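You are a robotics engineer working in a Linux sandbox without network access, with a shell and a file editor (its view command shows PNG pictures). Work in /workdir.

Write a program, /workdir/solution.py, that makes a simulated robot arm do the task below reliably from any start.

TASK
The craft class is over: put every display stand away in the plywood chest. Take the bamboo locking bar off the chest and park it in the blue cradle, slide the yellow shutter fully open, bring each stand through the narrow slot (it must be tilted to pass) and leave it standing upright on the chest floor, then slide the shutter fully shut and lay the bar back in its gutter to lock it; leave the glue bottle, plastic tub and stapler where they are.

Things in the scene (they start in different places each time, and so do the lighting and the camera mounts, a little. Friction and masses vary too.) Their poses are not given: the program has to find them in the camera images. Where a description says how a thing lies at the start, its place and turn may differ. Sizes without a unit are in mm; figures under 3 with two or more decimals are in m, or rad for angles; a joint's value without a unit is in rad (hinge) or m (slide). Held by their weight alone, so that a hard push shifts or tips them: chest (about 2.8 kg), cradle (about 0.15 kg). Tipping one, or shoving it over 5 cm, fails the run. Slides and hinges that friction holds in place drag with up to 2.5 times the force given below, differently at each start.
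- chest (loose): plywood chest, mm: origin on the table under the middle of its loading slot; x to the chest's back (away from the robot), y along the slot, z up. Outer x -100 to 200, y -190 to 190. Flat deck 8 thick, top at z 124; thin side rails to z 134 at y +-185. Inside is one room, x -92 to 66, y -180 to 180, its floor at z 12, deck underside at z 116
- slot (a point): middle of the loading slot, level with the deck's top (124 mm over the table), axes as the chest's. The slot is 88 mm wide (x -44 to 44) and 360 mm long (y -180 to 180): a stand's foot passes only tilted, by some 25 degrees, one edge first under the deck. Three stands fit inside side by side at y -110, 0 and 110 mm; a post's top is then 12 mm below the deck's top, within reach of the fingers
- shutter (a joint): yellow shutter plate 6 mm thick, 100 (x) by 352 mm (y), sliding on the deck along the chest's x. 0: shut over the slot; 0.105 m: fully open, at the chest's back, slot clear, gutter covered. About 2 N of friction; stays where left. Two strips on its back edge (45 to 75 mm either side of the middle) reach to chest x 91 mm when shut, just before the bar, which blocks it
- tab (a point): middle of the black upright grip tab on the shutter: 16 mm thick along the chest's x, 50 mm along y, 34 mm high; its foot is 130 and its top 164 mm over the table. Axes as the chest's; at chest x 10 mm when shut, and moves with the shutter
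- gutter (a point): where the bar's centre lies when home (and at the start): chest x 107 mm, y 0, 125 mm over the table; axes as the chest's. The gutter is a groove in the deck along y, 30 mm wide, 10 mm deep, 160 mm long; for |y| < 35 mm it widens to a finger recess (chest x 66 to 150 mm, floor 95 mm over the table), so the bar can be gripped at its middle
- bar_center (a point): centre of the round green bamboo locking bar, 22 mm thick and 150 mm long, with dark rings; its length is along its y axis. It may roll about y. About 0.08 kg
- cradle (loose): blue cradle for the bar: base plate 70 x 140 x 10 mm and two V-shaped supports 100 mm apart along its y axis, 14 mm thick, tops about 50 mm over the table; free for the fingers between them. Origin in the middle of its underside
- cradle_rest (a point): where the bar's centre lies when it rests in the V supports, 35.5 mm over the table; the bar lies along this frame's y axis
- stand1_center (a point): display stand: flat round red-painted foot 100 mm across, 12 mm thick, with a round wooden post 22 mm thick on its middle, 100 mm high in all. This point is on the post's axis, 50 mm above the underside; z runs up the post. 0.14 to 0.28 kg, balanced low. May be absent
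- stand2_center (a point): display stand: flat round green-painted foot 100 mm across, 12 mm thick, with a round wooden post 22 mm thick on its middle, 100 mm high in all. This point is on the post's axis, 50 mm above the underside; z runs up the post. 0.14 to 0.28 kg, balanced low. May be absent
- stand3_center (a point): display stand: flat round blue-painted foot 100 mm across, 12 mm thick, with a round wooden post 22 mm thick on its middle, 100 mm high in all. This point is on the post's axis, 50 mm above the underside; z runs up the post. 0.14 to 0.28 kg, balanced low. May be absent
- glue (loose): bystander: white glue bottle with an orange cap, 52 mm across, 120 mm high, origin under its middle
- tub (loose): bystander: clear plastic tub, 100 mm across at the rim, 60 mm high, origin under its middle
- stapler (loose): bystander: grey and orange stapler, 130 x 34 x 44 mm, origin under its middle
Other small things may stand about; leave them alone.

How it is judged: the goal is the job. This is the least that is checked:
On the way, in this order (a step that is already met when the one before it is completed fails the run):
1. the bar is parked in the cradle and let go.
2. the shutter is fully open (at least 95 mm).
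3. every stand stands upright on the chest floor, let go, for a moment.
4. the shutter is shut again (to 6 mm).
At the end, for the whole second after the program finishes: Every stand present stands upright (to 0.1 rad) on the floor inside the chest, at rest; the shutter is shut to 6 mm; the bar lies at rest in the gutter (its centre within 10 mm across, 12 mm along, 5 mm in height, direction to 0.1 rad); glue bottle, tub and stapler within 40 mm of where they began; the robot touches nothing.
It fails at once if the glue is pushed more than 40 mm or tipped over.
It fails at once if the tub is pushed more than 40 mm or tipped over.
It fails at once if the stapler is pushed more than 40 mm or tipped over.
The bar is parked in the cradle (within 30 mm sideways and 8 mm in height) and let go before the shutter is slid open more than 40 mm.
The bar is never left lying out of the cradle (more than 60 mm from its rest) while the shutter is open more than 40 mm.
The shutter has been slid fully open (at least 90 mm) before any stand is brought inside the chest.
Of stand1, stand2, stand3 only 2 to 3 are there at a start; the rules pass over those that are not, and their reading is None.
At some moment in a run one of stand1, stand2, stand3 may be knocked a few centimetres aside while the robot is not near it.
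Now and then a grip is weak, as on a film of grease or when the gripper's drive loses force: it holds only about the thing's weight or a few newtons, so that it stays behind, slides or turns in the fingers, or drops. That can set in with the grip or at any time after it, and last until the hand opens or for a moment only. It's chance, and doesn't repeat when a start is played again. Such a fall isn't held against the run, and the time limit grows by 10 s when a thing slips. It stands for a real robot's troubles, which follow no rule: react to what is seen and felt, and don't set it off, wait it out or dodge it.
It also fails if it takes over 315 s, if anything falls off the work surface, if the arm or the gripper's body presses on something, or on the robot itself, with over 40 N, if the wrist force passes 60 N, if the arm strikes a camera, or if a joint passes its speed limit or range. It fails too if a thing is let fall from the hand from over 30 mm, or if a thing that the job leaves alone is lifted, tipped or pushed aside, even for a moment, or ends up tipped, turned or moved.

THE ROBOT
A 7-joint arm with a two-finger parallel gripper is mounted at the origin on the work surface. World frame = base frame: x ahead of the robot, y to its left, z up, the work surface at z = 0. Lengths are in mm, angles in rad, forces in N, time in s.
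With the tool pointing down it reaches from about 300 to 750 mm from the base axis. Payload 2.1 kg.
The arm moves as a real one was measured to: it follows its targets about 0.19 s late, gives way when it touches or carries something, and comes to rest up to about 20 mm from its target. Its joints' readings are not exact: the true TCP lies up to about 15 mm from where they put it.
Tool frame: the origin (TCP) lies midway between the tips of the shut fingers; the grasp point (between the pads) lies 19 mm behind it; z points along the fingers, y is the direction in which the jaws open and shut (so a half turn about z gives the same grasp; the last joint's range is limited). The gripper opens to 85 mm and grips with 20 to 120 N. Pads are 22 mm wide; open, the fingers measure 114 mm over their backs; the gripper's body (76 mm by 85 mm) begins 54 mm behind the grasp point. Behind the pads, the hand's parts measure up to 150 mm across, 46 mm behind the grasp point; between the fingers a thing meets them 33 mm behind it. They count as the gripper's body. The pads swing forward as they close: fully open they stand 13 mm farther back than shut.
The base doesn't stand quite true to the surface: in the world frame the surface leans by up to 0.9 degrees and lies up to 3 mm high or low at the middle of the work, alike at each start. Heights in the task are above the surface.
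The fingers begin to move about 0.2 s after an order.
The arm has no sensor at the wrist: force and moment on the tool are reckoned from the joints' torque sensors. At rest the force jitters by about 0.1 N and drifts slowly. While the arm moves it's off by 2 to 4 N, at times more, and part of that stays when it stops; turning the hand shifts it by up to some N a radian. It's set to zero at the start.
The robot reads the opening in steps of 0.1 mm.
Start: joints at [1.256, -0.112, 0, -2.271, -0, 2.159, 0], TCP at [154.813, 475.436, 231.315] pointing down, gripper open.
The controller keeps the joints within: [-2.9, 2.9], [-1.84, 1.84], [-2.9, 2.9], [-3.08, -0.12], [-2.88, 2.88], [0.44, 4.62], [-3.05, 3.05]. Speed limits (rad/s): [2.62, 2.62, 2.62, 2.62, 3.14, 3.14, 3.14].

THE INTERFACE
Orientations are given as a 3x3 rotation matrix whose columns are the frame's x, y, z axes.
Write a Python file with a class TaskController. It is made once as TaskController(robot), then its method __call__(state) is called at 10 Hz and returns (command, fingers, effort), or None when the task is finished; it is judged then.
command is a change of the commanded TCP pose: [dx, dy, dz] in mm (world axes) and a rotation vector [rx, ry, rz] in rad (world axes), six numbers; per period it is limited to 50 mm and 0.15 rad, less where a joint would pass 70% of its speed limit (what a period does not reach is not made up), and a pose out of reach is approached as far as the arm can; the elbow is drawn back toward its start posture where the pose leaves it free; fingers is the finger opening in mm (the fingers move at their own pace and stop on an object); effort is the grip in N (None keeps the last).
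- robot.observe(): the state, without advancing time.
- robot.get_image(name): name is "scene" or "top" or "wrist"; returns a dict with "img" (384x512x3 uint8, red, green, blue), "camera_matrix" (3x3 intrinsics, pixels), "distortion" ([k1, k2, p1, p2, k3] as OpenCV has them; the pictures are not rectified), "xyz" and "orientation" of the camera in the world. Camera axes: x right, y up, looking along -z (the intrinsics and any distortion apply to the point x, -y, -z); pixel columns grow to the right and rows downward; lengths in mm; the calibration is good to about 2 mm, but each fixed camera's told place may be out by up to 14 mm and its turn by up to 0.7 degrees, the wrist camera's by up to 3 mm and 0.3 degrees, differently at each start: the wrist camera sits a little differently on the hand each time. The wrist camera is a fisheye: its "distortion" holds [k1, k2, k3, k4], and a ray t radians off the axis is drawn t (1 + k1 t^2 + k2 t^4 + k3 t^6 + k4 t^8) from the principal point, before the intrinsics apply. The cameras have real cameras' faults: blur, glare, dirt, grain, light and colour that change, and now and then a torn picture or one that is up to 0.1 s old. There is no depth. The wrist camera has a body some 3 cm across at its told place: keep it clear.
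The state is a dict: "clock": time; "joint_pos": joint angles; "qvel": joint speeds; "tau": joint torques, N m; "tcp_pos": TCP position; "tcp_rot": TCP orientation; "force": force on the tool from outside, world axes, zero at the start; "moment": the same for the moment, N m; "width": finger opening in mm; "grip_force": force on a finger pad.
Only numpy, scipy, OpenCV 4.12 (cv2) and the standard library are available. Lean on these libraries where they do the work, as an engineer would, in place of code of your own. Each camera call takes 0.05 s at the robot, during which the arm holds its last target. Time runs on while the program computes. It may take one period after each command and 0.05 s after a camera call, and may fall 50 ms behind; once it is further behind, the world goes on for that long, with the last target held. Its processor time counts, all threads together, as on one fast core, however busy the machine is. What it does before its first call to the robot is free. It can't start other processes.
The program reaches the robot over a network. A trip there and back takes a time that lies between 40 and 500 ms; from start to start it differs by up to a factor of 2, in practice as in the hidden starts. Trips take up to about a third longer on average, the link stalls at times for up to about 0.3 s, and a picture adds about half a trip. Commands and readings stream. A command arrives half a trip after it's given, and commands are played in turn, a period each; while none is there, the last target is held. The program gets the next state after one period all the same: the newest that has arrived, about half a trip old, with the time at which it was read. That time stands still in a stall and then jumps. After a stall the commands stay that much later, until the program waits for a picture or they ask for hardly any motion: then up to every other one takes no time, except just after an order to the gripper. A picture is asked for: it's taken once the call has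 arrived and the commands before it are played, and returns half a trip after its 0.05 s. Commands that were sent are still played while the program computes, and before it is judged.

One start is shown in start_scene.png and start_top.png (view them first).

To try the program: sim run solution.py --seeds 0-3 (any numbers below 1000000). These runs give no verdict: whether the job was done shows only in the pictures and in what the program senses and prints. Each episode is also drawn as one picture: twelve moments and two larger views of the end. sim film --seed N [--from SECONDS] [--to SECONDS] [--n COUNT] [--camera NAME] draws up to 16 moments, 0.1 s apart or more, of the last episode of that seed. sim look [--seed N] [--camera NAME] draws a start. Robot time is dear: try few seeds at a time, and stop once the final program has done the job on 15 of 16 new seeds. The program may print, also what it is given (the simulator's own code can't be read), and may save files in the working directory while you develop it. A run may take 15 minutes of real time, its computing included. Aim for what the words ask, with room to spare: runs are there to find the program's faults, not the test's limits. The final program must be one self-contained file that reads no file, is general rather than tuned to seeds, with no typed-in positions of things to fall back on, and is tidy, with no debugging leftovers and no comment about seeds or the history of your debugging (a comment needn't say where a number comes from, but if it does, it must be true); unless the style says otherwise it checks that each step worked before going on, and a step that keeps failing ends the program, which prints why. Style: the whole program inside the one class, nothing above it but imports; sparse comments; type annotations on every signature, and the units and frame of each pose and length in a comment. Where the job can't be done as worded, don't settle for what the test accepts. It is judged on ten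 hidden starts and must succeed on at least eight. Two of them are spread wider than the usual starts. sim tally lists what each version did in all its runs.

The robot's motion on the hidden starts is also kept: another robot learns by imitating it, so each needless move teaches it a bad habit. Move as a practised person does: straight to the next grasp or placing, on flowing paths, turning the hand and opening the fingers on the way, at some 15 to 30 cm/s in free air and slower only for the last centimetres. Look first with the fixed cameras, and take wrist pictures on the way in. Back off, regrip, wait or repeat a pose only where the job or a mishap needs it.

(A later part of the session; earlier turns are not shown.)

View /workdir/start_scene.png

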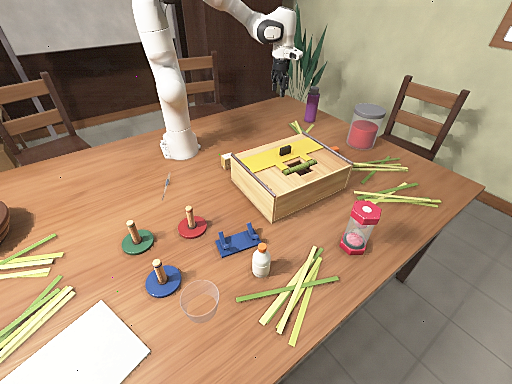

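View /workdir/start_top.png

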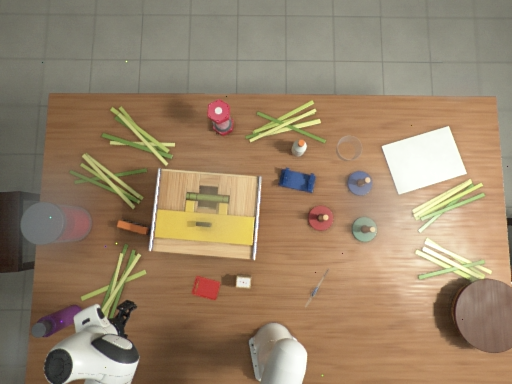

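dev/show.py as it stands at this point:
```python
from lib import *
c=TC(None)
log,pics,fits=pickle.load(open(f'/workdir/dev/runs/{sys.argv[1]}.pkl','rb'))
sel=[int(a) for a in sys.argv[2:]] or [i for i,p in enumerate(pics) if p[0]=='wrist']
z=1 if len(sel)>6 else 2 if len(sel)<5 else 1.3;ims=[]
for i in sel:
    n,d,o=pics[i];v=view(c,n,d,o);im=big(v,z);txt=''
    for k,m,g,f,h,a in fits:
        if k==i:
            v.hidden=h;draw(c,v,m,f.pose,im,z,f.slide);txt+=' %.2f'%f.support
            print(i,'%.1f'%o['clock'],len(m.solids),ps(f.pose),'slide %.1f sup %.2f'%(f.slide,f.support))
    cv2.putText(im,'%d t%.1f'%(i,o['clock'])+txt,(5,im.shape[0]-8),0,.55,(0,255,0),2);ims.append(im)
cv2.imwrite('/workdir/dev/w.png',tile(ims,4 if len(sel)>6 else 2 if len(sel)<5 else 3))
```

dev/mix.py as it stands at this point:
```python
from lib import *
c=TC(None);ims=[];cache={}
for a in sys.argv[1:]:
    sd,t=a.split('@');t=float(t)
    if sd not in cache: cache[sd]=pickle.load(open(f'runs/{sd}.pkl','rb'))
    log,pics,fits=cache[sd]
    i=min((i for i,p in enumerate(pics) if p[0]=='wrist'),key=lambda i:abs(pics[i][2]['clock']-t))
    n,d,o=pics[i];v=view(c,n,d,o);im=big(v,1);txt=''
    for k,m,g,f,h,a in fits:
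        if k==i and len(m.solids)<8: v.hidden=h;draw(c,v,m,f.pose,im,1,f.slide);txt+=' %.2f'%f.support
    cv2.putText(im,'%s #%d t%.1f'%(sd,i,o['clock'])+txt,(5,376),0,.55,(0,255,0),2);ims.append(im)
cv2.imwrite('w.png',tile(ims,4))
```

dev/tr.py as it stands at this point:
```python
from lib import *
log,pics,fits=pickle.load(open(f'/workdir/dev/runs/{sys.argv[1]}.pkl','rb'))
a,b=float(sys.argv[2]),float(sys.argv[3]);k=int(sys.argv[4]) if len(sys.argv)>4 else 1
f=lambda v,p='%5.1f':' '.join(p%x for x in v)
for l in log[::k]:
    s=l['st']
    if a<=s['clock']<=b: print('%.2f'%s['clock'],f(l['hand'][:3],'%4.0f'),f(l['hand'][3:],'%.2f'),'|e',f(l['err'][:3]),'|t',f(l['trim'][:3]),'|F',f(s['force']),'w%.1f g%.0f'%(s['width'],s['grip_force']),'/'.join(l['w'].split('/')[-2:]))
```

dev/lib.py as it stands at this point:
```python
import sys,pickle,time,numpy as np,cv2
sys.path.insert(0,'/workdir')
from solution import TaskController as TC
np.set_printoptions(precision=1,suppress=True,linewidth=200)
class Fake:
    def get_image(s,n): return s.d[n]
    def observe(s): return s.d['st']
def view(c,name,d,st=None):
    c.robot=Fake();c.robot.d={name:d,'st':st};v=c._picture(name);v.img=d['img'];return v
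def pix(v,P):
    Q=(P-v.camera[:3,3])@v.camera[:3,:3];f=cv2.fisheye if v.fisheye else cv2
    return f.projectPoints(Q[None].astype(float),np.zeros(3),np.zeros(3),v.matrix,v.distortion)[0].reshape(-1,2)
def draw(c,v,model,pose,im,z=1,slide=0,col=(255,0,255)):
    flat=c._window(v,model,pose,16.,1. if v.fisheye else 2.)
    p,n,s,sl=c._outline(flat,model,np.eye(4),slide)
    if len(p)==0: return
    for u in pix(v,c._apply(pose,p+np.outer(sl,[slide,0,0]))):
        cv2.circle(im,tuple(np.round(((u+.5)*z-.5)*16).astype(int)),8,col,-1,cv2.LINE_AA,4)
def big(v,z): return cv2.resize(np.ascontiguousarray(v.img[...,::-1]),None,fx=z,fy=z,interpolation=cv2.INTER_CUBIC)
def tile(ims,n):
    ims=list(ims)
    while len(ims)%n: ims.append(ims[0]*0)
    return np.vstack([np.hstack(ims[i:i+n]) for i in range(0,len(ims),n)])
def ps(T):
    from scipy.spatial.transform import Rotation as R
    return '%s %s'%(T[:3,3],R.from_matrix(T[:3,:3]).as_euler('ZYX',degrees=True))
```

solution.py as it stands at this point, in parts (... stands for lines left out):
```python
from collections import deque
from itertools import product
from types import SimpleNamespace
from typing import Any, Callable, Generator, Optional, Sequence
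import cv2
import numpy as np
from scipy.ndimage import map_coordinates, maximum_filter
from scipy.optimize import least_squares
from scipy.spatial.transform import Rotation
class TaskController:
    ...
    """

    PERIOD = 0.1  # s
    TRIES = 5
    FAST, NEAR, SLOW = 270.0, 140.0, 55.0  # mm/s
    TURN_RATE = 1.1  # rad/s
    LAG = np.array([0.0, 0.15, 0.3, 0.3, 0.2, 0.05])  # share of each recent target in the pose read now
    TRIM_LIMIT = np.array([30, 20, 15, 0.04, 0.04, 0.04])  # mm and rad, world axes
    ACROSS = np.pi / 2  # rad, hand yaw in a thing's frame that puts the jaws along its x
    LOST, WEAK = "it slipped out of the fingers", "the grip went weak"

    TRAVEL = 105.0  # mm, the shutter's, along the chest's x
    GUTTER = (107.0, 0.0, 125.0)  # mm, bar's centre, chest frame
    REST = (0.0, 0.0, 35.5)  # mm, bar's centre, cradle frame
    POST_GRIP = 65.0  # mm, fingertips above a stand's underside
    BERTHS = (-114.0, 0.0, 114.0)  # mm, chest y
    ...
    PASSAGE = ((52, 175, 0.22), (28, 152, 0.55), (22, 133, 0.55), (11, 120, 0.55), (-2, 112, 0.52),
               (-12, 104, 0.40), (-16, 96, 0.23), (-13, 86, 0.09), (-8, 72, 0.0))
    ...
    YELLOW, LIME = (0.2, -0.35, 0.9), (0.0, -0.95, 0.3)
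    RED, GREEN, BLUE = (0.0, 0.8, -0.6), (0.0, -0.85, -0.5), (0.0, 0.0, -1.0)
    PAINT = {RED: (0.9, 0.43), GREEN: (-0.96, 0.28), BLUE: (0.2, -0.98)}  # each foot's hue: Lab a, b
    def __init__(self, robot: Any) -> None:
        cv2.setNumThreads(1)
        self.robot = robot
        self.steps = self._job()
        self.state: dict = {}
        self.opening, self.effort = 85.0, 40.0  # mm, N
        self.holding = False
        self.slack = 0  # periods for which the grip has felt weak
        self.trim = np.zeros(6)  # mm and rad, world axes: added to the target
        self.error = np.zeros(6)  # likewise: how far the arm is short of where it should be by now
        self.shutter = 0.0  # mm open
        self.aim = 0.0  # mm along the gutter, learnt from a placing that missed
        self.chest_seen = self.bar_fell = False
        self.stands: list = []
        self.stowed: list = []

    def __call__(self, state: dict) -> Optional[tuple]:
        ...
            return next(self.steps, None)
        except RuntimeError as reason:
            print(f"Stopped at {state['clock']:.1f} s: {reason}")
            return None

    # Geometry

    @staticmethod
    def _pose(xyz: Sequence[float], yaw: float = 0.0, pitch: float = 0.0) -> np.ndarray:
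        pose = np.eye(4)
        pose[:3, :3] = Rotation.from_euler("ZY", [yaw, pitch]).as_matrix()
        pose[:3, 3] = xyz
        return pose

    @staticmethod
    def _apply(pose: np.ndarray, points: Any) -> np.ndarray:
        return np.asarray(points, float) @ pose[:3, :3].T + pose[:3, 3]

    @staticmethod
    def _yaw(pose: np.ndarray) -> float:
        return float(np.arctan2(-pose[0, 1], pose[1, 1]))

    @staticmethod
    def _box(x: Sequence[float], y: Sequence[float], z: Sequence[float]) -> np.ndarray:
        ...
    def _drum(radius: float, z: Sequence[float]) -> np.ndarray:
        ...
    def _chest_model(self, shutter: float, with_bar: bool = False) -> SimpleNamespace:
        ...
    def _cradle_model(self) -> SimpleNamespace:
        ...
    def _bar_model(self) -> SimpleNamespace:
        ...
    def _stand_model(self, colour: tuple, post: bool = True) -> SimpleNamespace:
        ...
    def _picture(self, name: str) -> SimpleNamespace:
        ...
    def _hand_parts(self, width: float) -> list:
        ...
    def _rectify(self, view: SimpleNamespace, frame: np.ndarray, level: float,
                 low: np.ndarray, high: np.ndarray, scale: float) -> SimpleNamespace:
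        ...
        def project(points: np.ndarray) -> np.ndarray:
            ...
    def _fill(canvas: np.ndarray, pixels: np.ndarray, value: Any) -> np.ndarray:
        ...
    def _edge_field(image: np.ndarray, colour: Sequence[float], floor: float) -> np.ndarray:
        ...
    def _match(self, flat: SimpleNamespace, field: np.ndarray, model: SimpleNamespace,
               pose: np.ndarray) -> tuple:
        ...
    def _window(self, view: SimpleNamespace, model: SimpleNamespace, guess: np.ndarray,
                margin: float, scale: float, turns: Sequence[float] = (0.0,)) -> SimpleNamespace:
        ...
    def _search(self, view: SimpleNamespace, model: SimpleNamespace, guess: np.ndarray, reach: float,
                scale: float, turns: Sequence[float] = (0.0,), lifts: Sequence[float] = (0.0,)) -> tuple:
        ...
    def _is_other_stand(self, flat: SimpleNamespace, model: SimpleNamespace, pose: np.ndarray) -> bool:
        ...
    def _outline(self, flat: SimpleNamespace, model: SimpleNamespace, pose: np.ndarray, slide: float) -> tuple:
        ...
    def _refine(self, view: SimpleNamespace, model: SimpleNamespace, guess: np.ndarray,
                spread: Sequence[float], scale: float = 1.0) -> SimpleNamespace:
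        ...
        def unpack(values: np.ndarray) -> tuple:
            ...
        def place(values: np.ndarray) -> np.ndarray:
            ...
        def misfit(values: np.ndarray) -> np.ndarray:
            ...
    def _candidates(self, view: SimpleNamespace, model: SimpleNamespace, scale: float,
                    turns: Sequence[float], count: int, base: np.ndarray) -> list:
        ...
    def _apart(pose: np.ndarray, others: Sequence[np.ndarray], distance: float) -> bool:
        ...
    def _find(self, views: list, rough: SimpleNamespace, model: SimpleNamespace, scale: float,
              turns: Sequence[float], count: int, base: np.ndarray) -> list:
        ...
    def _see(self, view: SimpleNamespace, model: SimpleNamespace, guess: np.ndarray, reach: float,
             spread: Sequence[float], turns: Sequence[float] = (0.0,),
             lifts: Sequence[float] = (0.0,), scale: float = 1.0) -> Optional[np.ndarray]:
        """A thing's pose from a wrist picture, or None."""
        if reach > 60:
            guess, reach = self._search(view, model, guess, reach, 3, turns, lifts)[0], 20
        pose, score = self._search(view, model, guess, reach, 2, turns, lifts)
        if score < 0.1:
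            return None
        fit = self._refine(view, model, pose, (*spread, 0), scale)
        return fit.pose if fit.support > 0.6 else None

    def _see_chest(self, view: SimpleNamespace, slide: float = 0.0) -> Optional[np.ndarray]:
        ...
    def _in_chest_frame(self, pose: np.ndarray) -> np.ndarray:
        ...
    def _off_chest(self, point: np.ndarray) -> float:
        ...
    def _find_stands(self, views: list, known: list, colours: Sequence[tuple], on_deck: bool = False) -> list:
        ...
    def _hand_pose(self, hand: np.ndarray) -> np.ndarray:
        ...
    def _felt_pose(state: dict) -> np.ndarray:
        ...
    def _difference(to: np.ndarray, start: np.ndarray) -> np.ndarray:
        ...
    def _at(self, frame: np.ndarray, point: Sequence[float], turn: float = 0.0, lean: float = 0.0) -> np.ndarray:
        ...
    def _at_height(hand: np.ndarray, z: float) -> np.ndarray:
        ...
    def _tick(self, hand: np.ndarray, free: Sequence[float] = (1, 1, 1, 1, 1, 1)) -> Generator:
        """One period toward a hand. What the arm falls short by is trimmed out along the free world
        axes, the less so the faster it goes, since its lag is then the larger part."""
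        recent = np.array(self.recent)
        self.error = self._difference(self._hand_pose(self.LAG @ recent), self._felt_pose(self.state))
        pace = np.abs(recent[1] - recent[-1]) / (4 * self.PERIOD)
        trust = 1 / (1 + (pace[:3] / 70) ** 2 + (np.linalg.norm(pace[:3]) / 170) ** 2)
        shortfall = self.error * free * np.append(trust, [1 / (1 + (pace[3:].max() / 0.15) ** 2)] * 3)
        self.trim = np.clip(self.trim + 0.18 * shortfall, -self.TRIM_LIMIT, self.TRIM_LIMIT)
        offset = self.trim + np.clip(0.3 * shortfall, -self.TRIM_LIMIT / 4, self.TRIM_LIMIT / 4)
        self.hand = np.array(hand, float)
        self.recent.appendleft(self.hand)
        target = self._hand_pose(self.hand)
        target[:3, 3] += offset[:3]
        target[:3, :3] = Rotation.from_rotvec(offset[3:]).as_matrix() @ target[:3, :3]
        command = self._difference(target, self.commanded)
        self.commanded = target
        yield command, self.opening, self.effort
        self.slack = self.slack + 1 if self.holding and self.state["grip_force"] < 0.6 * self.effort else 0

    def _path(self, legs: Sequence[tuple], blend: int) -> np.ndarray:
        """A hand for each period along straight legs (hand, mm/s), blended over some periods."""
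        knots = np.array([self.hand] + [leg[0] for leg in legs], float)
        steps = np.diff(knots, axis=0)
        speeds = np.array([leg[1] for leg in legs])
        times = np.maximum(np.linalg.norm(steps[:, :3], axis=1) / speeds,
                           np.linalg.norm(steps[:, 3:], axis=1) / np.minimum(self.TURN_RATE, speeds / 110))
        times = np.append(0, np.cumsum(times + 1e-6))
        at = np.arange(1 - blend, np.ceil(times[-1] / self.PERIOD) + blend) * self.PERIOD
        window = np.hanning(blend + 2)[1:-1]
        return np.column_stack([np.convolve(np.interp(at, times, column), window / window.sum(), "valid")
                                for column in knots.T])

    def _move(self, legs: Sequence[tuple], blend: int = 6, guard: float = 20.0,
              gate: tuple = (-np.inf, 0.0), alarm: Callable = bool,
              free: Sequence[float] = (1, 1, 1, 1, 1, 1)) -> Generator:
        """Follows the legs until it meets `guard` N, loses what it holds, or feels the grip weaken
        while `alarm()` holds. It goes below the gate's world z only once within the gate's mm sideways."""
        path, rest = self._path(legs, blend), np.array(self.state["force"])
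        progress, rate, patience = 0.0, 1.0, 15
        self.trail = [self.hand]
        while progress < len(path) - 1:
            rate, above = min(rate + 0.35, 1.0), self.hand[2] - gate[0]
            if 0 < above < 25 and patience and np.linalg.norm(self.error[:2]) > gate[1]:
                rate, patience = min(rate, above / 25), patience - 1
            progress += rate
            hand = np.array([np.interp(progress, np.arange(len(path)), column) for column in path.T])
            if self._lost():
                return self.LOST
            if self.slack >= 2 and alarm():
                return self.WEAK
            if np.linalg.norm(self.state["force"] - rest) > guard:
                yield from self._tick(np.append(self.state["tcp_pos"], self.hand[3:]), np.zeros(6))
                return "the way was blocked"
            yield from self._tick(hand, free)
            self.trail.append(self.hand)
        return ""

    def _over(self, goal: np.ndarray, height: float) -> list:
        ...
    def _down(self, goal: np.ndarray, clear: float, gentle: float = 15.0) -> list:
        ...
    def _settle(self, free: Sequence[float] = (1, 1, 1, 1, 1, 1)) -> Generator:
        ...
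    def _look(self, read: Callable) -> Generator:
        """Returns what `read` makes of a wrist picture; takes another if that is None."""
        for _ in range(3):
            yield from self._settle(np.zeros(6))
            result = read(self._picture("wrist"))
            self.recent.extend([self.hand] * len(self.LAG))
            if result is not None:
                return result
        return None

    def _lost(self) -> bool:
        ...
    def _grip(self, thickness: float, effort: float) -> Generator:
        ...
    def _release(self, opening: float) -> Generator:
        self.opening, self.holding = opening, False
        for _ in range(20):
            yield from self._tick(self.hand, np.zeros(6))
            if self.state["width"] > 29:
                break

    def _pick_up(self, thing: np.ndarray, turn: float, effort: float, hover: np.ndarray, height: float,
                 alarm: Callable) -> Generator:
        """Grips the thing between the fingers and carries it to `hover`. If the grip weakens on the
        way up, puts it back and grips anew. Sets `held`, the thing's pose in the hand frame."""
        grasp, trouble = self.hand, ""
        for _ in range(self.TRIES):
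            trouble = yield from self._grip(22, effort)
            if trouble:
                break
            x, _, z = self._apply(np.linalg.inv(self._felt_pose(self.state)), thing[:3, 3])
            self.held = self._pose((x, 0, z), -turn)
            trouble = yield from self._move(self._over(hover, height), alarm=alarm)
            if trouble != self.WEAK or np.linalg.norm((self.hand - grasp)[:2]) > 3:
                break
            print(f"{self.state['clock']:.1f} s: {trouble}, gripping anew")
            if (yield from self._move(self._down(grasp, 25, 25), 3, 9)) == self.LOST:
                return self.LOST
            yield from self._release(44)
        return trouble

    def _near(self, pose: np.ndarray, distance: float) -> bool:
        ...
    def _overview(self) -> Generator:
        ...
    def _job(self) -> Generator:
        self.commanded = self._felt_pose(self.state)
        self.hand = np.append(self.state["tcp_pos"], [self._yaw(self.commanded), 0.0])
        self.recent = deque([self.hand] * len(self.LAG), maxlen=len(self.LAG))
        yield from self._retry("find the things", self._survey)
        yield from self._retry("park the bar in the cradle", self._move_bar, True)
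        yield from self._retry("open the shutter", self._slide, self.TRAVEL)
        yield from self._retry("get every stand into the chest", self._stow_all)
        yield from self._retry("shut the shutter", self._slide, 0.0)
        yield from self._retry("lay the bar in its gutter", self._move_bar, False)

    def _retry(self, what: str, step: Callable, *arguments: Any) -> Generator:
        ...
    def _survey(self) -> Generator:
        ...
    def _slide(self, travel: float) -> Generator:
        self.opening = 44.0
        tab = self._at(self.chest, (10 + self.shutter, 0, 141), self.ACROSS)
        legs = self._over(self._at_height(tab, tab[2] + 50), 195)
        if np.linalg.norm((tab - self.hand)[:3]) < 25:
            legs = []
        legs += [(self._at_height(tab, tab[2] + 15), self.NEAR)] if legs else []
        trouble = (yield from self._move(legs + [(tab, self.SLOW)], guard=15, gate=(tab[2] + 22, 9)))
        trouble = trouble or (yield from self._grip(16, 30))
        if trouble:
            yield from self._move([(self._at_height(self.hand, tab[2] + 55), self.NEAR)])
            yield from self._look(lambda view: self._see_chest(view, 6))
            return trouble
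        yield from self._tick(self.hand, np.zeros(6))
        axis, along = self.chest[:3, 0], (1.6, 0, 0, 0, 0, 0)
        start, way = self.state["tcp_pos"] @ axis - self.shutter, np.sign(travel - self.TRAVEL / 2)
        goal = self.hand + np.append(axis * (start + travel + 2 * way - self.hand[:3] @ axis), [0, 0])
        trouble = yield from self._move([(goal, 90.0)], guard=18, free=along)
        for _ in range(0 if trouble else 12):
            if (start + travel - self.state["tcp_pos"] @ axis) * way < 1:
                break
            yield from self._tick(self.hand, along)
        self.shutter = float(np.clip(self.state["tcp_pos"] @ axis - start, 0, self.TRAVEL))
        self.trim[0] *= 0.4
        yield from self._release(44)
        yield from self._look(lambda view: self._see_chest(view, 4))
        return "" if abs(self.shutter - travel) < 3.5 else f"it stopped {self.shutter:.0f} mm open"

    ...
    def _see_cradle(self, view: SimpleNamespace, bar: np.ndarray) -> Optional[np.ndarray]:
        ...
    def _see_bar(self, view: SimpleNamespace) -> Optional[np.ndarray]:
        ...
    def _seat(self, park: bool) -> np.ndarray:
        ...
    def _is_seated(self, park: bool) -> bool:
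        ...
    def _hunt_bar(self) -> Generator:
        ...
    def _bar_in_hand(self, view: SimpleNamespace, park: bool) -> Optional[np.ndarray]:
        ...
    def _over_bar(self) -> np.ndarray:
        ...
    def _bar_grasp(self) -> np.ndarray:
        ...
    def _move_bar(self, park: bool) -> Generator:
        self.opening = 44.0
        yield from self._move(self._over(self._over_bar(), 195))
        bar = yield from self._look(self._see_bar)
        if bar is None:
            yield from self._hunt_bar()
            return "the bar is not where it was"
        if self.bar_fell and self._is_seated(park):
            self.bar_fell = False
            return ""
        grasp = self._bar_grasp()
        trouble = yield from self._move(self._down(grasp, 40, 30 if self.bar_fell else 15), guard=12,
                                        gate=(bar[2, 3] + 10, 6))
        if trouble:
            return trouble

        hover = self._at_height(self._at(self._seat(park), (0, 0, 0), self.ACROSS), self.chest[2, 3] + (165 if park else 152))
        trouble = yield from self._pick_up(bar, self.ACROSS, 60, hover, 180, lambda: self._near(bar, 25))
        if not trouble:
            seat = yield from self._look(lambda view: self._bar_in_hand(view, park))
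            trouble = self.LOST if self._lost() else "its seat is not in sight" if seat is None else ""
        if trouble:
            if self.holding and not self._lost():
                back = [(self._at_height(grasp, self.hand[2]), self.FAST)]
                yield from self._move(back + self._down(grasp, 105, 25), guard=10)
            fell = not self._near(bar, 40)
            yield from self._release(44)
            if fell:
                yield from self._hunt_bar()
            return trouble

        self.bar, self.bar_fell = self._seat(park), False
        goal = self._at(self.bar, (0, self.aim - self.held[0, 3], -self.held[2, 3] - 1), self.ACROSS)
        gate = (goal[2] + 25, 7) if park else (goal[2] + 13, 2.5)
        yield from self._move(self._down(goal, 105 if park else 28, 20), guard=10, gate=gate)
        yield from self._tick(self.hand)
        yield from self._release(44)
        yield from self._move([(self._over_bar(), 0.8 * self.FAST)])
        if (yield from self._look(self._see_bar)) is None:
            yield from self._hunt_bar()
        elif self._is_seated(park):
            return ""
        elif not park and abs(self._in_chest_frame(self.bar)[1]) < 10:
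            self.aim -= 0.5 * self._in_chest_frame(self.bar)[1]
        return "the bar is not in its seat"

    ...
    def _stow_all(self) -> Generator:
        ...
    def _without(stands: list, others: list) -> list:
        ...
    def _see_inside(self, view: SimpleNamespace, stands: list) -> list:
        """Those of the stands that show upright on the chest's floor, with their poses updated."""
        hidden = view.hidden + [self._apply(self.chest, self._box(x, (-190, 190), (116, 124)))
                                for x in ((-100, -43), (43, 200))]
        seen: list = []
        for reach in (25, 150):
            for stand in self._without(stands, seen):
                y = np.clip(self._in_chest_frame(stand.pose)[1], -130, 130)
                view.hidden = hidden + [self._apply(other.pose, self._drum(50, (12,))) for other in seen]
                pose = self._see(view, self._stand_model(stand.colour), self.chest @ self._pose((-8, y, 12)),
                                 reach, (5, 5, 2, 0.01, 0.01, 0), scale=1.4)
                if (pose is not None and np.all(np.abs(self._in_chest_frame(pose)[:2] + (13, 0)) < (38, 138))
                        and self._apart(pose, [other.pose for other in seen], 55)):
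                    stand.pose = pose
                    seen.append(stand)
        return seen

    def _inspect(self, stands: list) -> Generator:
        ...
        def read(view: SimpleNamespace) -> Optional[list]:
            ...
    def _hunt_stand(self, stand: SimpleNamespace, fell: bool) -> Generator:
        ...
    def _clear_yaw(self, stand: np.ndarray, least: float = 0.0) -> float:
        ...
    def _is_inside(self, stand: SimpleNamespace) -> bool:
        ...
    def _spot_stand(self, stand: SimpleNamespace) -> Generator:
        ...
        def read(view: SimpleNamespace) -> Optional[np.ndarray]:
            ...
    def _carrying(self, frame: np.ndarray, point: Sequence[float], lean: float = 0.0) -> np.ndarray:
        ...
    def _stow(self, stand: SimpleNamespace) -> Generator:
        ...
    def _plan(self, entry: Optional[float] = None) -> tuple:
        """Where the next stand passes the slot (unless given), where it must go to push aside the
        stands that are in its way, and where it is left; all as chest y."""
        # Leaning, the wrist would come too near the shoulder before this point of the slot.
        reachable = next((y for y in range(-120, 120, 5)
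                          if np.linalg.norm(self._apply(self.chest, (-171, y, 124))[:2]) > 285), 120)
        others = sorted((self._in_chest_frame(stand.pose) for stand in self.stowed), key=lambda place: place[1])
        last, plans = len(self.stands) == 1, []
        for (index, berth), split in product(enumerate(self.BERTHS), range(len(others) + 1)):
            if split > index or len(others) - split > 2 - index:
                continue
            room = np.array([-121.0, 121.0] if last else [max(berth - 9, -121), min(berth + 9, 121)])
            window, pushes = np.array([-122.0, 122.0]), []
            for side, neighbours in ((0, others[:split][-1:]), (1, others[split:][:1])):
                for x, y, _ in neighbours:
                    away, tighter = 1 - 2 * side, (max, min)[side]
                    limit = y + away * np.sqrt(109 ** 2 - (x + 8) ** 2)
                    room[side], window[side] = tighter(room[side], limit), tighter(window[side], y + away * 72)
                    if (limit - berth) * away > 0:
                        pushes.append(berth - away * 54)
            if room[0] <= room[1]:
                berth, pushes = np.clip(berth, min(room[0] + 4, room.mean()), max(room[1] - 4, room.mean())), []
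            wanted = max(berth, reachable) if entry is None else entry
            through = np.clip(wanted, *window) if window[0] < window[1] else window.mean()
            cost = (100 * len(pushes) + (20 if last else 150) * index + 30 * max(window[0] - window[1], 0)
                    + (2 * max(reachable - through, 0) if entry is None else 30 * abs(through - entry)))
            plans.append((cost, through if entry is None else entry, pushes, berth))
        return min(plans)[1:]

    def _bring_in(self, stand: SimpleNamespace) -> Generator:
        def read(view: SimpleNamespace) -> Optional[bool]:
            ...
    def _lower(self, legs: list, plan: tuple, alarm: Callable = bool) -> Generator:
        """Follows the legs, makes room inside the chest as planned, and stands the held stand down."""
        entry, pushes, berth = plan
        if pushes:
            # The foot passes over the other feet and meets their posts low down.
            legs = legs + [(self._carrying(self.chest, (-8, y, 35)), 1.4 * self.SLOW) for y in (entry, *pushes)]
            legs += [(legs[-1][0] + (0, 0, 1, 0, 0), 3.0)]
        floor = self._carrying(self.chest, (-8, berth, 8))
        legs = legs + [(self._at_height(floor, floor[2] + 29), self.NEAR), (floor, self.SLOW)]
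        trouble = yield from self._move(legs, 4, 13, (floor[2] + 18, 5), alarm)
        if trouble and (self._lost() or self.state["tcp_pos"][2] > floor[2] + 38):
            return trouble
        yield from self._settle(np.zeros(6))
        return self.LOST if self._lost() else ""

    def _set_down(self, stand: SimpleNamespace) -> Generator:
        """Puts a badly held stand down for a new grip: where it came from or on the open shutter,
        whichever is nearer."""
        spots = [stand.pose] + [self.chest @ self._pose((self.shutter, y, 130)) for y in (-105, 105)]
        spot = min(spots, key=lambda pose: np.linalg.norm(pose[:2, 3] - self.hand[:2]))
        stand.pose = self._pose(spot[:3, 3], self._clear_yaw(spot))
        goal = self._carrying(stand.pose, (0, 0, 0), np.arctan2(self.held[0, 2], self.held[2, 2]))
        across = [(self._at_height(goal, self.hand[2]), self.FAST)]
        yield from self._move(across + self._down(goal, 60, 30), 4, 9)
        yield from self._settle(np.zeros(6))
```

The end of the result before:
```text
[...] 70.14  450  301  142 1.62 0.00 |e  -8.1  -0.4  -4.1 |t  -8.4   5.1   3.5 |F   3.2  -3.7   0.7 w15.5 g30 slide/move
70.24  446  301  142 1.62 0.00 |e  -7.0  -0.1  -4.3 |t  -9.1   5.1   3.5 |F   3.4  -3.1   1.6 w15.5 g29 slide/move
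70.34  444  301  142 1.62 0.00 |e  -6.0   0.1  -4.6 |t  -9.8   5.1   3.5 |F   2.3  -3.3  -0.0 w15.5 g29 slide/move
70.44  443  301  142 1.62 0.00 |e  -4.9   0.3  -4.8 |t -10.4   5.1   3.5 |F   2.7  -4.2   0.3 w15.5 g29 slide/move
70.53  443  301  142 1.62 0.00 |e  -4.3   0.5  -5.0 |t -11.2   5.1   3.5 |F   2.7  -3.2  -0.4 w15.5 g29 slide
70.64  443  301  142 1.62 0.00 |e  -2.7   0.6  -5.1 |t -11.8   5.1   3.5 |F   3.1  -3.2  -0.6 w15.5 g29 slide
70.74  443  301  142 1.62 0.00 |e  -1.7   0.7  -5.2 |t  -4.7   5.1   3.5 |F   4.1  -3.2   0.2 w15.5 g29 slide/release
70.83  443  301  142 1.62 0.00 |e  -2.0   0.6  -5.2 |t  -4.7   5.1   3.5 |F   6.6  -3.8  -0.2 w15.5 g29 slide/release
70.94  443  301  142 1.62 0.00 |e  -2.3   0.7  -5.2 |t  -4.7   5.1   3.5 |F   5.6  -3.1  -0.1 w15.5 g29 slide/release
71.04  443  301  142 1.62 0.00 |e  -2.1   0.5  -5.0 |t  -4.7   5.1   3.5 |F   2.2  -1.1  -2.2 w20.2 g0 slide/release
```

```bash
cd /workdir; python3 - <<'E'
s=open('solution.py').read()
def rep(a,b):
    global s
    assert s.count(a)==1,a
    s=s.replace(a,b)
rep('''        recent = np.array(self.recent)
        self.error =''','''        # A stall of the link ages the readings, and delays the commands until the arm next rests.
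        self.stale = max(self.stale + 1 - (self.state["clock"] - self.clock) / self.PERIOD, 0.0)
        self.clock = self.state["clock"]
        self.backlog = max(self.backlog - 0.5 * np.allclose(hand, self.hand), min(self.stale, 4.0))
        recent = self._sample(np.array(self.recent), np.arange(len(self.LAG)) + self.stale + self.backlog)
        self.error =''')
rep('''    def _path(self''','''    @staticmethod
    def _sample(hands: np.ndarray, at: Any) -> np.ndarray:
        return np.array([np.interp(at, np.arange(len(hands)), column) for column in hands.T]).T

    def _path(self''')
rep("hand = np.array([np.interp(progress, np.arange(len(path)), column) for column in path.T])","hand = self._sample(path, progress)")
rep("            self.recent.extend([self.hand] * len(self.LAG))\n","            self.recent.extend([self.hand] * self.recent.maxlen)\n            self.backlog = 0.0\n")
rep("deque([self.hand] * len(self.LAG), maxlen=len(self.LAG))","deque([self.hand] * 14, maxlen=14)")
rep('''        self.shutter = 0.0  # mm open
''','''        self.clock, self.stale, self.backlog = -1.0, 0.0, 0.0  # s, periods, periods
        self.shutter = 0.0  # mm open
''')
rep('''        goal = self.hand + np.append(axis * (start + travel + 2 * way - self.hand[:3] @ axis), [0, 0])
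        trouble = yield from self._move([(goal, 90.0)], guard=18, free=along)
        for _ in range(0 if trouble else 12):
            if (start + travel - self.state["tcp_pos"] @ axis) * way < 1:''','''        legs = [(self.hand + np.append(axis * (start + travel + past * way - self.hand[:3] @ axis), [0, 0]), speed)
                for past, speed in ((-18, 100.0), (0.5, 35.0))]
        trouble = yield from self._move(legs[int(abs(travel - self.shutter) < 20):], 5, 16, free=along)
        for _ in range(0 if trouble else 15):
            if (start + travel - self.state["tcp_pos"] @ axis) * way < 1.5:''')
rep("[:2]) > 285)","[:2]) > 303)")
rep("self.aim = 0.0  # mm along the gutter, learnt from a placing that missed","self.aim = 1.8  # mm along the bar's seat: offsets the hand's drift on the way down")
open('solution.py','w').write(s)
E
cd dev; python3 show.py 102 | awk '$NF<0.75'; python3 mix.py 102@22 102@27 102@40 102@53 107@50 107@58 107@63 105@14; cd ..; sim film --seed 107 --from 51.5 --to 60 --n 12
```

```text
9 38.9 3 [410.5  32.   11.8] [-4.2 -1.5  0. ] slide 0.0 sup 0.57
9 38.9 3 [410.5  32.   11.8] [-4.2 -1.5  0. ] slide 0.0 sup 0.57
11 53.0 3 [406.9  38.4   9.9] [-4.1 -1.7  0.7] slide 0.0 sup 0.49
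11 53.0 3 [406.9  38.4   9.9] [-4.1 -1.7  0.7] slide 0.0 sup 0.49
picture: /workdir/pics/part_2_107.png
```

View /workdir/dev/w.png

View /workdir/pics/part_2_107.png

```bash
cd /workdir/dev; python3 tr.py 107 52.4 57 2; python3 tr.py 106 38 41 2
```

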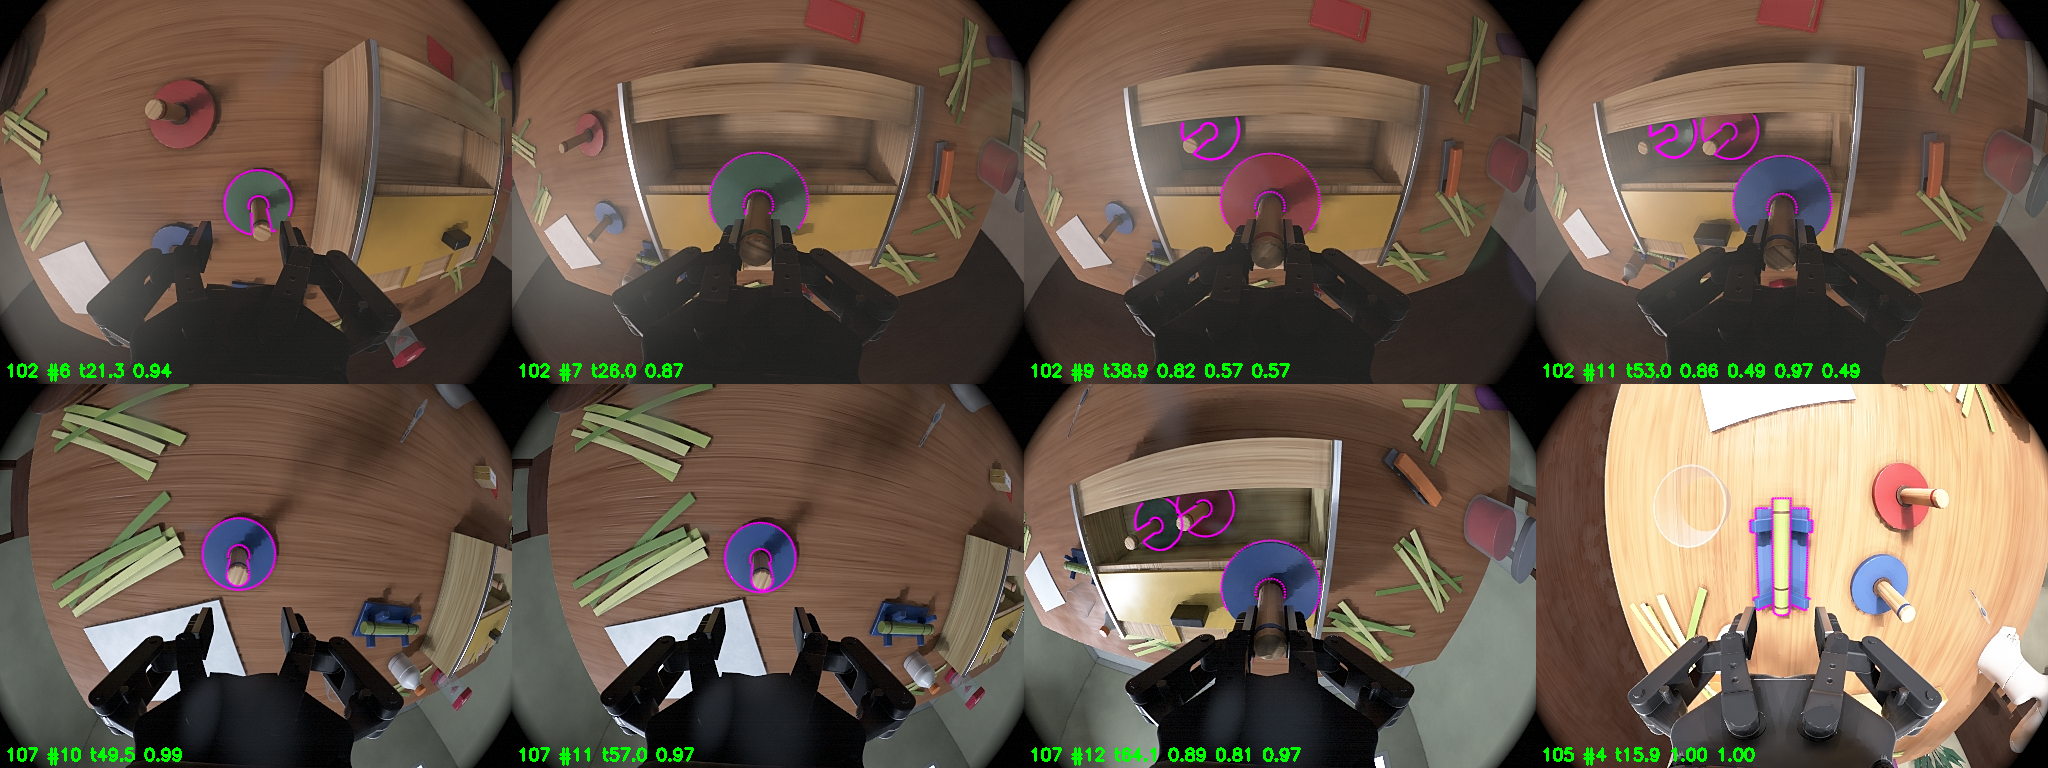

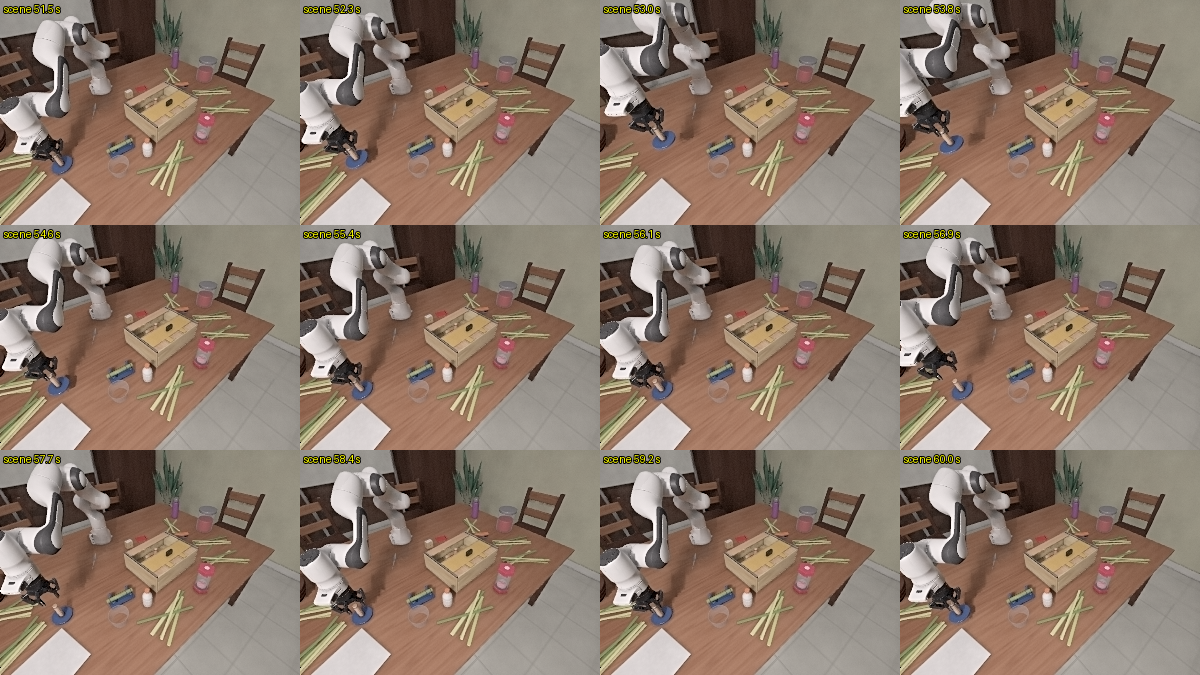

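```text
52.55  512 -449  242 0.03 0.01 |e  -2.3   1.5  -1.2 |t  -1.0  -4.3   2.3 |F   1.8   1.8  -2.2 w20.0 g97 pick_up/move
52.75  515 -396  243 0.03 0.03 |e  -4.1   3.9  -0.9 |t  -1.6  -4.1   2.2 |F   0.8  -0.1  -2.1 w20.0 g97 pick_up/move
52.95  516 -373  243 0.03 0.03 |e  -8.3   4.6   2.3 |t  -2.7  -3.9   2.4 |F   1.3  -0.9  -1.3 w21.5 g20 set_down/move
53.15  515 -410  243 0.03 0.02 |e -12.2  -2.9   4.4 |t  -4.2  -3.9   2.9 |F   3.1   2.6  -2.7 w21.5 g20 set_down/move
53.35  512 -463  242 0.03 0.01 |e  -5.4  -7.1   2.1 |t  -6.6  -5.3   3.8 |F   1.8   4.2  -1.4 w21.5 g18 set_down/move
53.55  511 -493  230 0.03 0.00 |e  10.2  -4.8  -0.6 |t  -5.7  -5.5   3.9 |F   0.4   3.5  -1.2 w19.1 g98 set_down/move
53.75  511 -496  204 0.03 0.00 |e  18.1   2.8  -3.0 |t  -3.5  -5.5   3.5 |F   0.4   0.1  -0.8 w19.1 g98 set_down/move
53.95  511 -496  176 0.03 0.00 |e  13.7   0.9   2.2 |t  -0.4  -5.3   3.5 |F   1.1   2.2  -0.4 w19.1 g98 set_down/move
54.15  511 -496  148 0.03 0.00 |e   9.1  -4.6   7.4 |t   1.9  -6.1   4.0 |F   2.3   2.0  -0.6 w19.1 g98 set_down/move
54.35  511 -496  120 0.03 0.00 |e   4.0  -3.2   5.8 |t   3.1  -6.9   4.4 |F   3.6   1.5   0.3 w19.1 g98 set_down/move
54.55  511 -496  101 0.03 0.00 |e   0.0   1.0   3.2 |t   3.2  -6.9   4.7 |F   2.8   0.3  -0.1 w19.1 g98 set_down/move
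54.74  511 -496   89 0.03 0.00 |e   0.1   1.4   2.7 |t   3.2  -6.5   4.9 |F   1.6   0.3  -0.5 w19.1 g98 set_down/move
54.95  511 -496   79 0.03 0.00 |e   0.6   0.3   3.1 |t   3.3  -6.4   5.3 |F   1.5   0.9  -1.3 w19.1 g98 set_down/move
55.15  511 -496   75 0.03 0.00 |e  -0.7   0.1  -2.3 |t   3.3  -6.3   5.2 |F   0.8   1.0   2.2 w19.1 g98 set_down/move
55.35  511 -496   75 0.03 0.00 |e  -1.3   0.4 -10.6 |t   3.3  -6.3   5.2 |F   0.1   2.3   5.8 w19.1 g99 stow/release
55.55  511 -496   75 0.03 0.00 |e  -1.4   0.4 -13.8 |t   3.3  -6.3   5.2 |F   0.0   2.1   5.8 w19.1 g99 stow/release
55.75  511 -496   77 0.03 0.00 |e  -1.0   0.2 -10.3 |t   3.1  -6.3   3.4 |F   0.7   1.0   0.3 w38.6 g0 spot_stand/move
55.94  513 -496   96 0.03 0.00 |e  -0.4   0.1  -4.7 |t   2.9  -6.3   1.2 |F   1.5   0.7   0.3 w44.0 g0 spot_stand/move
56.15  517 -496  137 0.03 0.00 |e  -0.0   0.2   1.8 |t   2.9  -6.2   1.1 |F   1.4   1.4  -1.0 w52.0 g0 spot_stand/move
56.35  520 -496  162 0.03 0.00 |e  -3.4   3.2   9.2 |t   2.4  -5.7   1.7 |F   0.6   0.8  -1.3 w52.0 g0 spot_stand/move
56.55  520 -496  165 0.03 0.00 |e  -4.9   3.9   2.1 |t   1.5  -5.0   1.9 |F   0.7  -1.0  -0.9 w52.0 g0 spot_stand/move
56.75  520 -496  165 0.03 0.00 |e  -3.0   2.5  -3.8 |t   1.5  -5.0   1.9 |F   1.7   1.2   0.2 w52.0 g0 look/settle
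38.15  503 -367   73 -0.05 0.00 |e  -2.7   0.1  -1.3 |t   4.4  -5.0   2.2 |F  -0.0  -2.1   1.2 w32.5 g0 pick_up/grip
38.35  503 -367   79 -0.05 0.00 |e  -3.7   0.8  -2.9 |t   3.0  -4.8   1.3 |F  -0.7   0.0   4.8 w19.8 g99 pick_up/move
38.55  503 -367  106 -0.05 0.00 |e  -4.0   1.4  -1.8 |t   1.5  -4.2   0.4 |F  -0.3  -1.7   1.8 w21.3 g23 pick_up/move
38.75  503 -367   97 -0.05 0.00 |e  -4.0   1.7   8.5 |t   0.3  -3.8   1.2 |F  -0.8  -1.5  -1.5 w21.3 g21 pick_up/move
38.95  503 -367   85 -0.05 0.00 |e  -4.7   1.9  12.1 |t  -1.2  -3.2   3.7 |F   0.9  -1.4  -1.1 w21.3 g15 pick_up/move
39.15  503 -367   75 -0.05 0.00 |e  -4.6   1.6   1.4 |t  -2.8  -2.6   5.0 |F   1.2  -1.2   2.1 w21.0 g22 pick_up/move
39.35  503 -367   73 -0.05 0.00 |e  -3.1  -0.2  -8.2 |t  -3.9  -2.5   3.8 |F   3.0  -1.7   4.5 w21.0 g25 pick_up/move
39.55  503 -367   73 -0.05 0.00 |e   0.7  -0.7 -13.3 |t  -3.9  -2.5   3.8 |F   2.0  -2.4   5.4 w21.0 g28 pick_up/release
39.75  503 -367   73 -0.05 0.00 |e   3.6  -0.2 -11.4 |t  -3.9  -2.5   3.8 |F   1.2  -3.6   6.0 w21.3 g22 pick_up/release
39.95  503 -367   73 -0.05 0.00 |e   5.7  -2.7  -6.0 |t  -3.9  -2.5   3.8 |F   1.1  -3.6   2.4 w43.8 g0 pick_up/grip
40.15  503 -367   73 -0.05 0.00 |e   5.9  -3.9  -4.1 |t  -3.9  -2.5   3.8 |F   1.9  -4.3   2.1 w44.0 g0 pick_up/grip
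40.35  503 -367   74 -0.05 0.00 |e   5.3  -2.9  -5.1 |t  -3.0  -3.0   2.9 |F   1.3  -6.8   4.3 w19.8 g99 pick_up/move
40.55  503 -367   90 -0.05 0.00 |e   5.1  -2.8  -5.4 |t  -1.1  -4.0   0.9 |F   1.4  -4.0   4.0 w19.7 g98 pick_up/move
40.75  503 -367  127 -0.05 0.00 |e   4.7  -2.7  -0.9 |t   0.5  -5.0   0.1 |F   0.9  -4.2   1.7 w19.7 g98 pick_up/move
40.95  503 -367  170 -0.05 0.00 |e   2.8  -1.9  16.6 |t   1.5  -5.6   1.1 |F   0.8  -4.2  -2.0 w19.7 g98 pick_up/move
```

```bash
cd /workdir; python3 - <<'E'
s=open('solution.py').read()
def rep(a,b):
    global s
    assert s.count(a)==1,a
    s=s.replace(a,b)
rep('''gate: tuple = (-np.inf, 0.0), alarm: Callable = bool,
              free''','''gate: tuple = (-np.inf, 0.0), alarm: Callable = bool, touch: float = -np.inf,
              free''')
rep('''        while `alarm()` holds. It goes below the gate's world z only once within the gate's mm sideways."""''','''        while `alarm()` holds. It goes below the gate's world z only once within the gate's mm sideways.
        Below the world z `touch`, a light contact means that it has arrived."""''')
rep('''            if np.linalg.norm(self.state["force"] - rest) > guard:
                yield from self._tick(np.append(self.state["tcp_pos"], self.hand[3:]), np.zeros(6))
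                return "the way was blocked"''','''            push = self.state["force"] - rest
            landed = self.state["tcp_pos"][2] < touch and push[2] > 9
            if landed or np.linalg.norm(push) > guard:
                yield from self._tick(np.append(self.state["tcp_pos"], self.hand[3:]), np.zeros(6))
                return "" if landed else "the way was blocked"''')
rep('''    def _pick_up(self''','''    def _put_down(self, goal: np.ndarray, clear: float, gate: tuple = (-np.inf, 0.0)) -> Generator:
        """Takes what is held across to the goal and down until it rests there, or is lost."""
        legs = self._down(goal, clear, 22)
        if np.linalg.norm((goal - self.hand)[:2]) > 45:
            legs.insert(0, (self._at_height(goal, self.hand[2]), self.FAST))
        trouble = yield from self._move(legs, 5, 22, gate, touch=goal[2] + 28)
        if trouble and not self._lost():
            raise RuntimeError("something is in the way of what the hand holds")
        yield from self._tick(self.hand)

    def _pick_up(self''')
rep('''            if (yield from self._move(self._down(grasp, 25, 25), 3, 9)) == self.LOST:
                return self.LOST
            yield from self._release(44)
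''','''            yield from self._put_down(grasp, 22)
            if self._lost():
                return self.LOST
            yield from self._release(44)
            yield from self._move([(grasp, self.SLOW)], 3)
''')
rep('''                back = [(self._at_height(grasp, self.hand[2]), self.FAST)]
                yield from self._move(back + self._down(grasp, 105, 25), guard=10)
''','''                yield from self._move([(self._at_height(self.hand, max(self.hand[2], hover[2], grasp[2] + 55)), self.NEAR)])
                yield from self._put_down(grasp, 130)
''')
rep('''        yield from self._move(self._down(goal, 105 if park else 28, 20), guard=10, gate=gate)
        yield from self._tick(self.hand)
''','''        yield from self._put_down(goal, 105 if park else 28, gate)
''')
rep('''        trouble = yield from self._move(legs, 4, 13, (floor[2] + 18, 5), alarm)
        if trouble and (self._lost() or self.state["tcp_pos"][2] > floor[2] + 38):
            return trouble
''','''        trouble = yield from self._move(legs, 4, 14, (floor[2] + 18, 5), alarm, floor[2] + 30)
        if trouble:
            return trouble
''')
rep('''        across = [(self._at_height(goal, self.hand[2]), self.FAST)]
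        yield from self._move(across + self._down(goal, 60, 30), 4, 9)
        yield from self._settle(np.zeros(6))
''','''        yield from self._put_down(goal, min(130.0, 0.6 * (self.hand[2] - goal[2])) if spot is not spots[0] else 140)
''')
rep("np.array([30, 20, 15, 0.04, 0.04, 0.04])","np.array([30, 25, 20, 0.05, 0.05, 0.05])")
rep("lifts: Sequence[float] = (0.0,), scale: float = 1.0) -> Optional[np.ndarray]:","lifts: Sequence[float] = (0.0,), dim: bool = False) -> Optional[np.ndarray]:")
rep('''(*spread, 0), scale)
        return fit.pose if fit.support > 0.6 else None''','''(*spread, 0), 1.4 if dim else 1.0)
        return fit.pose if fit.support > (0.4 if dim else 0.6) else None''')
rep("scale=1.4)","dim=True)")
open('solution.py','w').write(s)
E
cd dev; cat > glue.py <<'E'
from lib import *
from types import SimpleNamespace as NS
import glob
rows=[]
D=[(f,pickle.load(open(f,'rb'))) for f in sorted(glob.glob('starts/*.pkl'))]
for f in glob.glob('runs/1??.pkl'):
    p=pickle.load(open(f,'rb'))[1];D.append((f,{'top':p[0][1],'scene':p[1][1],'st':None}))
for f,d in D:
    c=TC(None);c.robot=Fake();c.robot.d=d;c._tick=lambda *a:iter(());c.hand=None
    try: next(c._survey())
    except StopIteration: pass
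    V=[c._picture('top'),c._picture('scene')];col=(.5,-.5,-.7)
    m=NS(solids=[(c._drum(26,(0,88)),(25,-17,-18),'fixed'),(c._drum(13,(100,120)),(5,20,30),'fixed')],colour=col,level=50.)
    G=[g for g in c._find(V,m,m,4,(0,),5,c._pose((700,-80,0))) if g.pose[0,3]>550 and c._off_chest(g.pose[:3,3])>0 and c._apart(g.pose,[s.pose for s in c.stands]+[c.cradle],55)]
    g=G[0];rel=c._apply(np.linalg.inv(c.cradle),g.pose[:3,3])[:2]
    print(f,'%.2f'%g.score,g.pose[:2,3].round(),'in cradle frame',rel.round(),'to stand %.0f'%min(np.linalg.norm((s.pose-g.pose)[:2,3]) for s in c.stands),'cradle-chest %.0f'%c._off_chest(c.cradle[:3,3]),'stand-chest %.0f'%min(c._off_chest(s.pose[:3,3]) for s in c.stands))
E
OMP_NUM_THREADS=1 python3 glue.py
```

```text
starts/0.pkl 0.77 [ 755. -121.] in cradle frame [144.  74.] to stand 295 cradle-chest 237 stand-chest 392
starts/1.pkl 0.73 [ 709. -143.] in cradle frame [117.  20.] to stand 227 cradle-chest 242 stand-chest 400
starts/10.pkl 0.77 [755. -99.] in cradle frame [155.  12.] to stand 300 cradle-chest 105 stand-chest 278
starts/11.pkl 0.70 [ 721. -134.] in cradle frame [197.  -8.] to stand 337 cradle-chest 187 stand-chest 241
starts/12.pkl 0.74 [733.  24.] in cradle frame [-19. 175.] to stand 271 cradle-chest 122 stand-chest 96
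starts/13.pkl 0.31 [693.  24.] in cradle frame [ -9. 174.] to stand 252 cradle-chest 187 stand-chest 198
starts/14.pkl 0.64 [738. -98.] in cradle frame [ 82. 113.] to stand 224 cradle-chest 153 stand-chest 120
starts/15.pkl 0.79 [ 760. -110.] in cradle frame [152. -10.] to stand 339 cradle-chest 144 stand-chest 157
starts/16.pkl 0.70 [ 756. -133.] in cradle frame [135.  41.] to stand 289 cradle-chest 115 stand-chest 217
starts/17.pkl 0.85 [703. -20.] in cradle frame [ 11. 140.] to stand 260 cradle-chest 101 stand-chest 109
starts/18.pkl 0.67 [ 771. -101.] in cradle frame [131. 123.] to stand 369 cradle-chest 151 stand-chest 194
starts/19.pkl 0.77 [734. -82.] in cradle frame [207. 108.] to stand 348 cradle-chest 218 stand-chest 179
starts/2.pkl 0.73 [ 762. -109.] in cradle frame [124. 101.] to stand 268 cradle-chest 162 stand-chest 144
starts/20.pkl 0.79 [ 756. -124.] in cradle frame [121. 115.] to stand 348 cradle-chest 233 stand-chest 256
starts/21.pkl 0.77 [782. -83.] in cradle frame [123. 221.] to stand 226 cradle-chest 257 stand-chest 119
starts/22.pkl 0.72 [745.  34.] in cradle frame [ 53. 138.] to stand 316 cradle-chest 146 stand-chest 156
starts/23.pkl 0.75 [ 741. -121.] in cradle frame [130.  77.] to stand 383 cradle-chest 148 stand-chest 324
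starts/3.pkl 0.81 [ 737. -117.] in cradle frame [197. -13.] to stand 227 cradle-chest 168 stand-chest 300
starts/4.pkl 0.70 [757.   5.] in cradle frame [ 97. 112.] to stand 281 cradle-chest 89 stand-chest 145
starts/5.pkl 0.69 [725. -70.] in cradle frame [154. 191.] to stand 329 cradle-chest 186 stand-chest 98
starts/6.pkl 0.63 [ 724. -131.] in cradle frame [117. 111.] to stand 307 cradle-chest 268 stand-chest 411
starts/7.pkl 0.83 [ 766. -106.] in cradle frame [140.  87.] to stand 327 cradle-chest 220 stand-chest 267
starts/8.pkl 0.80 [ 746. -107.] in cradle frame [ 66. 186.] to stand 333 cradle-chest 330 stand-chest 209
starts/9.pkl 0.65 [778. -84.] in cradle frame [180.  88.] to stand 300 cradle-chest 202 stand-chest 293
runs/107.pkl 0.73 [ 739. -111.] in cradle frame [103. 114.] to stand 325 cradle-chest 169 stand-chest 161
runs/105.pkl 0.81 [ 749. -113.] in cradle frame [ 83. 141.] to stand 256 cradle-chest 316 stand-chest 278
runs/102.pkl 0.76 [ 775. -265.] in cradle frame [  94. -125.] to stand 191 cradle-chest 103 stand-chest 123
runs/106.pkl 0.73 [ 746. -152.] in cradle frame [154.  64.] to stand 329 cradle-chest 192 stand-chest 150
runs/100.pkl 0.74 [ 729. -188.] in cradle frame [148.  75.] to stand 271 cradle-chest 216 stand-chest 87
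runs/101.pkl 0.76 [740. -90.] in cradle frame [109. 107.] to stand 307 cradle-chest 189 stand-chest 169
runs/103.pkl 0.74 [ 704. -109.] in cradle frame [96. -9.] to stand 225 cradle-chest 226 stand-chest 294
runs/104.pkl 0.75 [756. -64.] in cradle frame [153. 135.] to stand 299 cradle-chest 146 stand-chest 187
```

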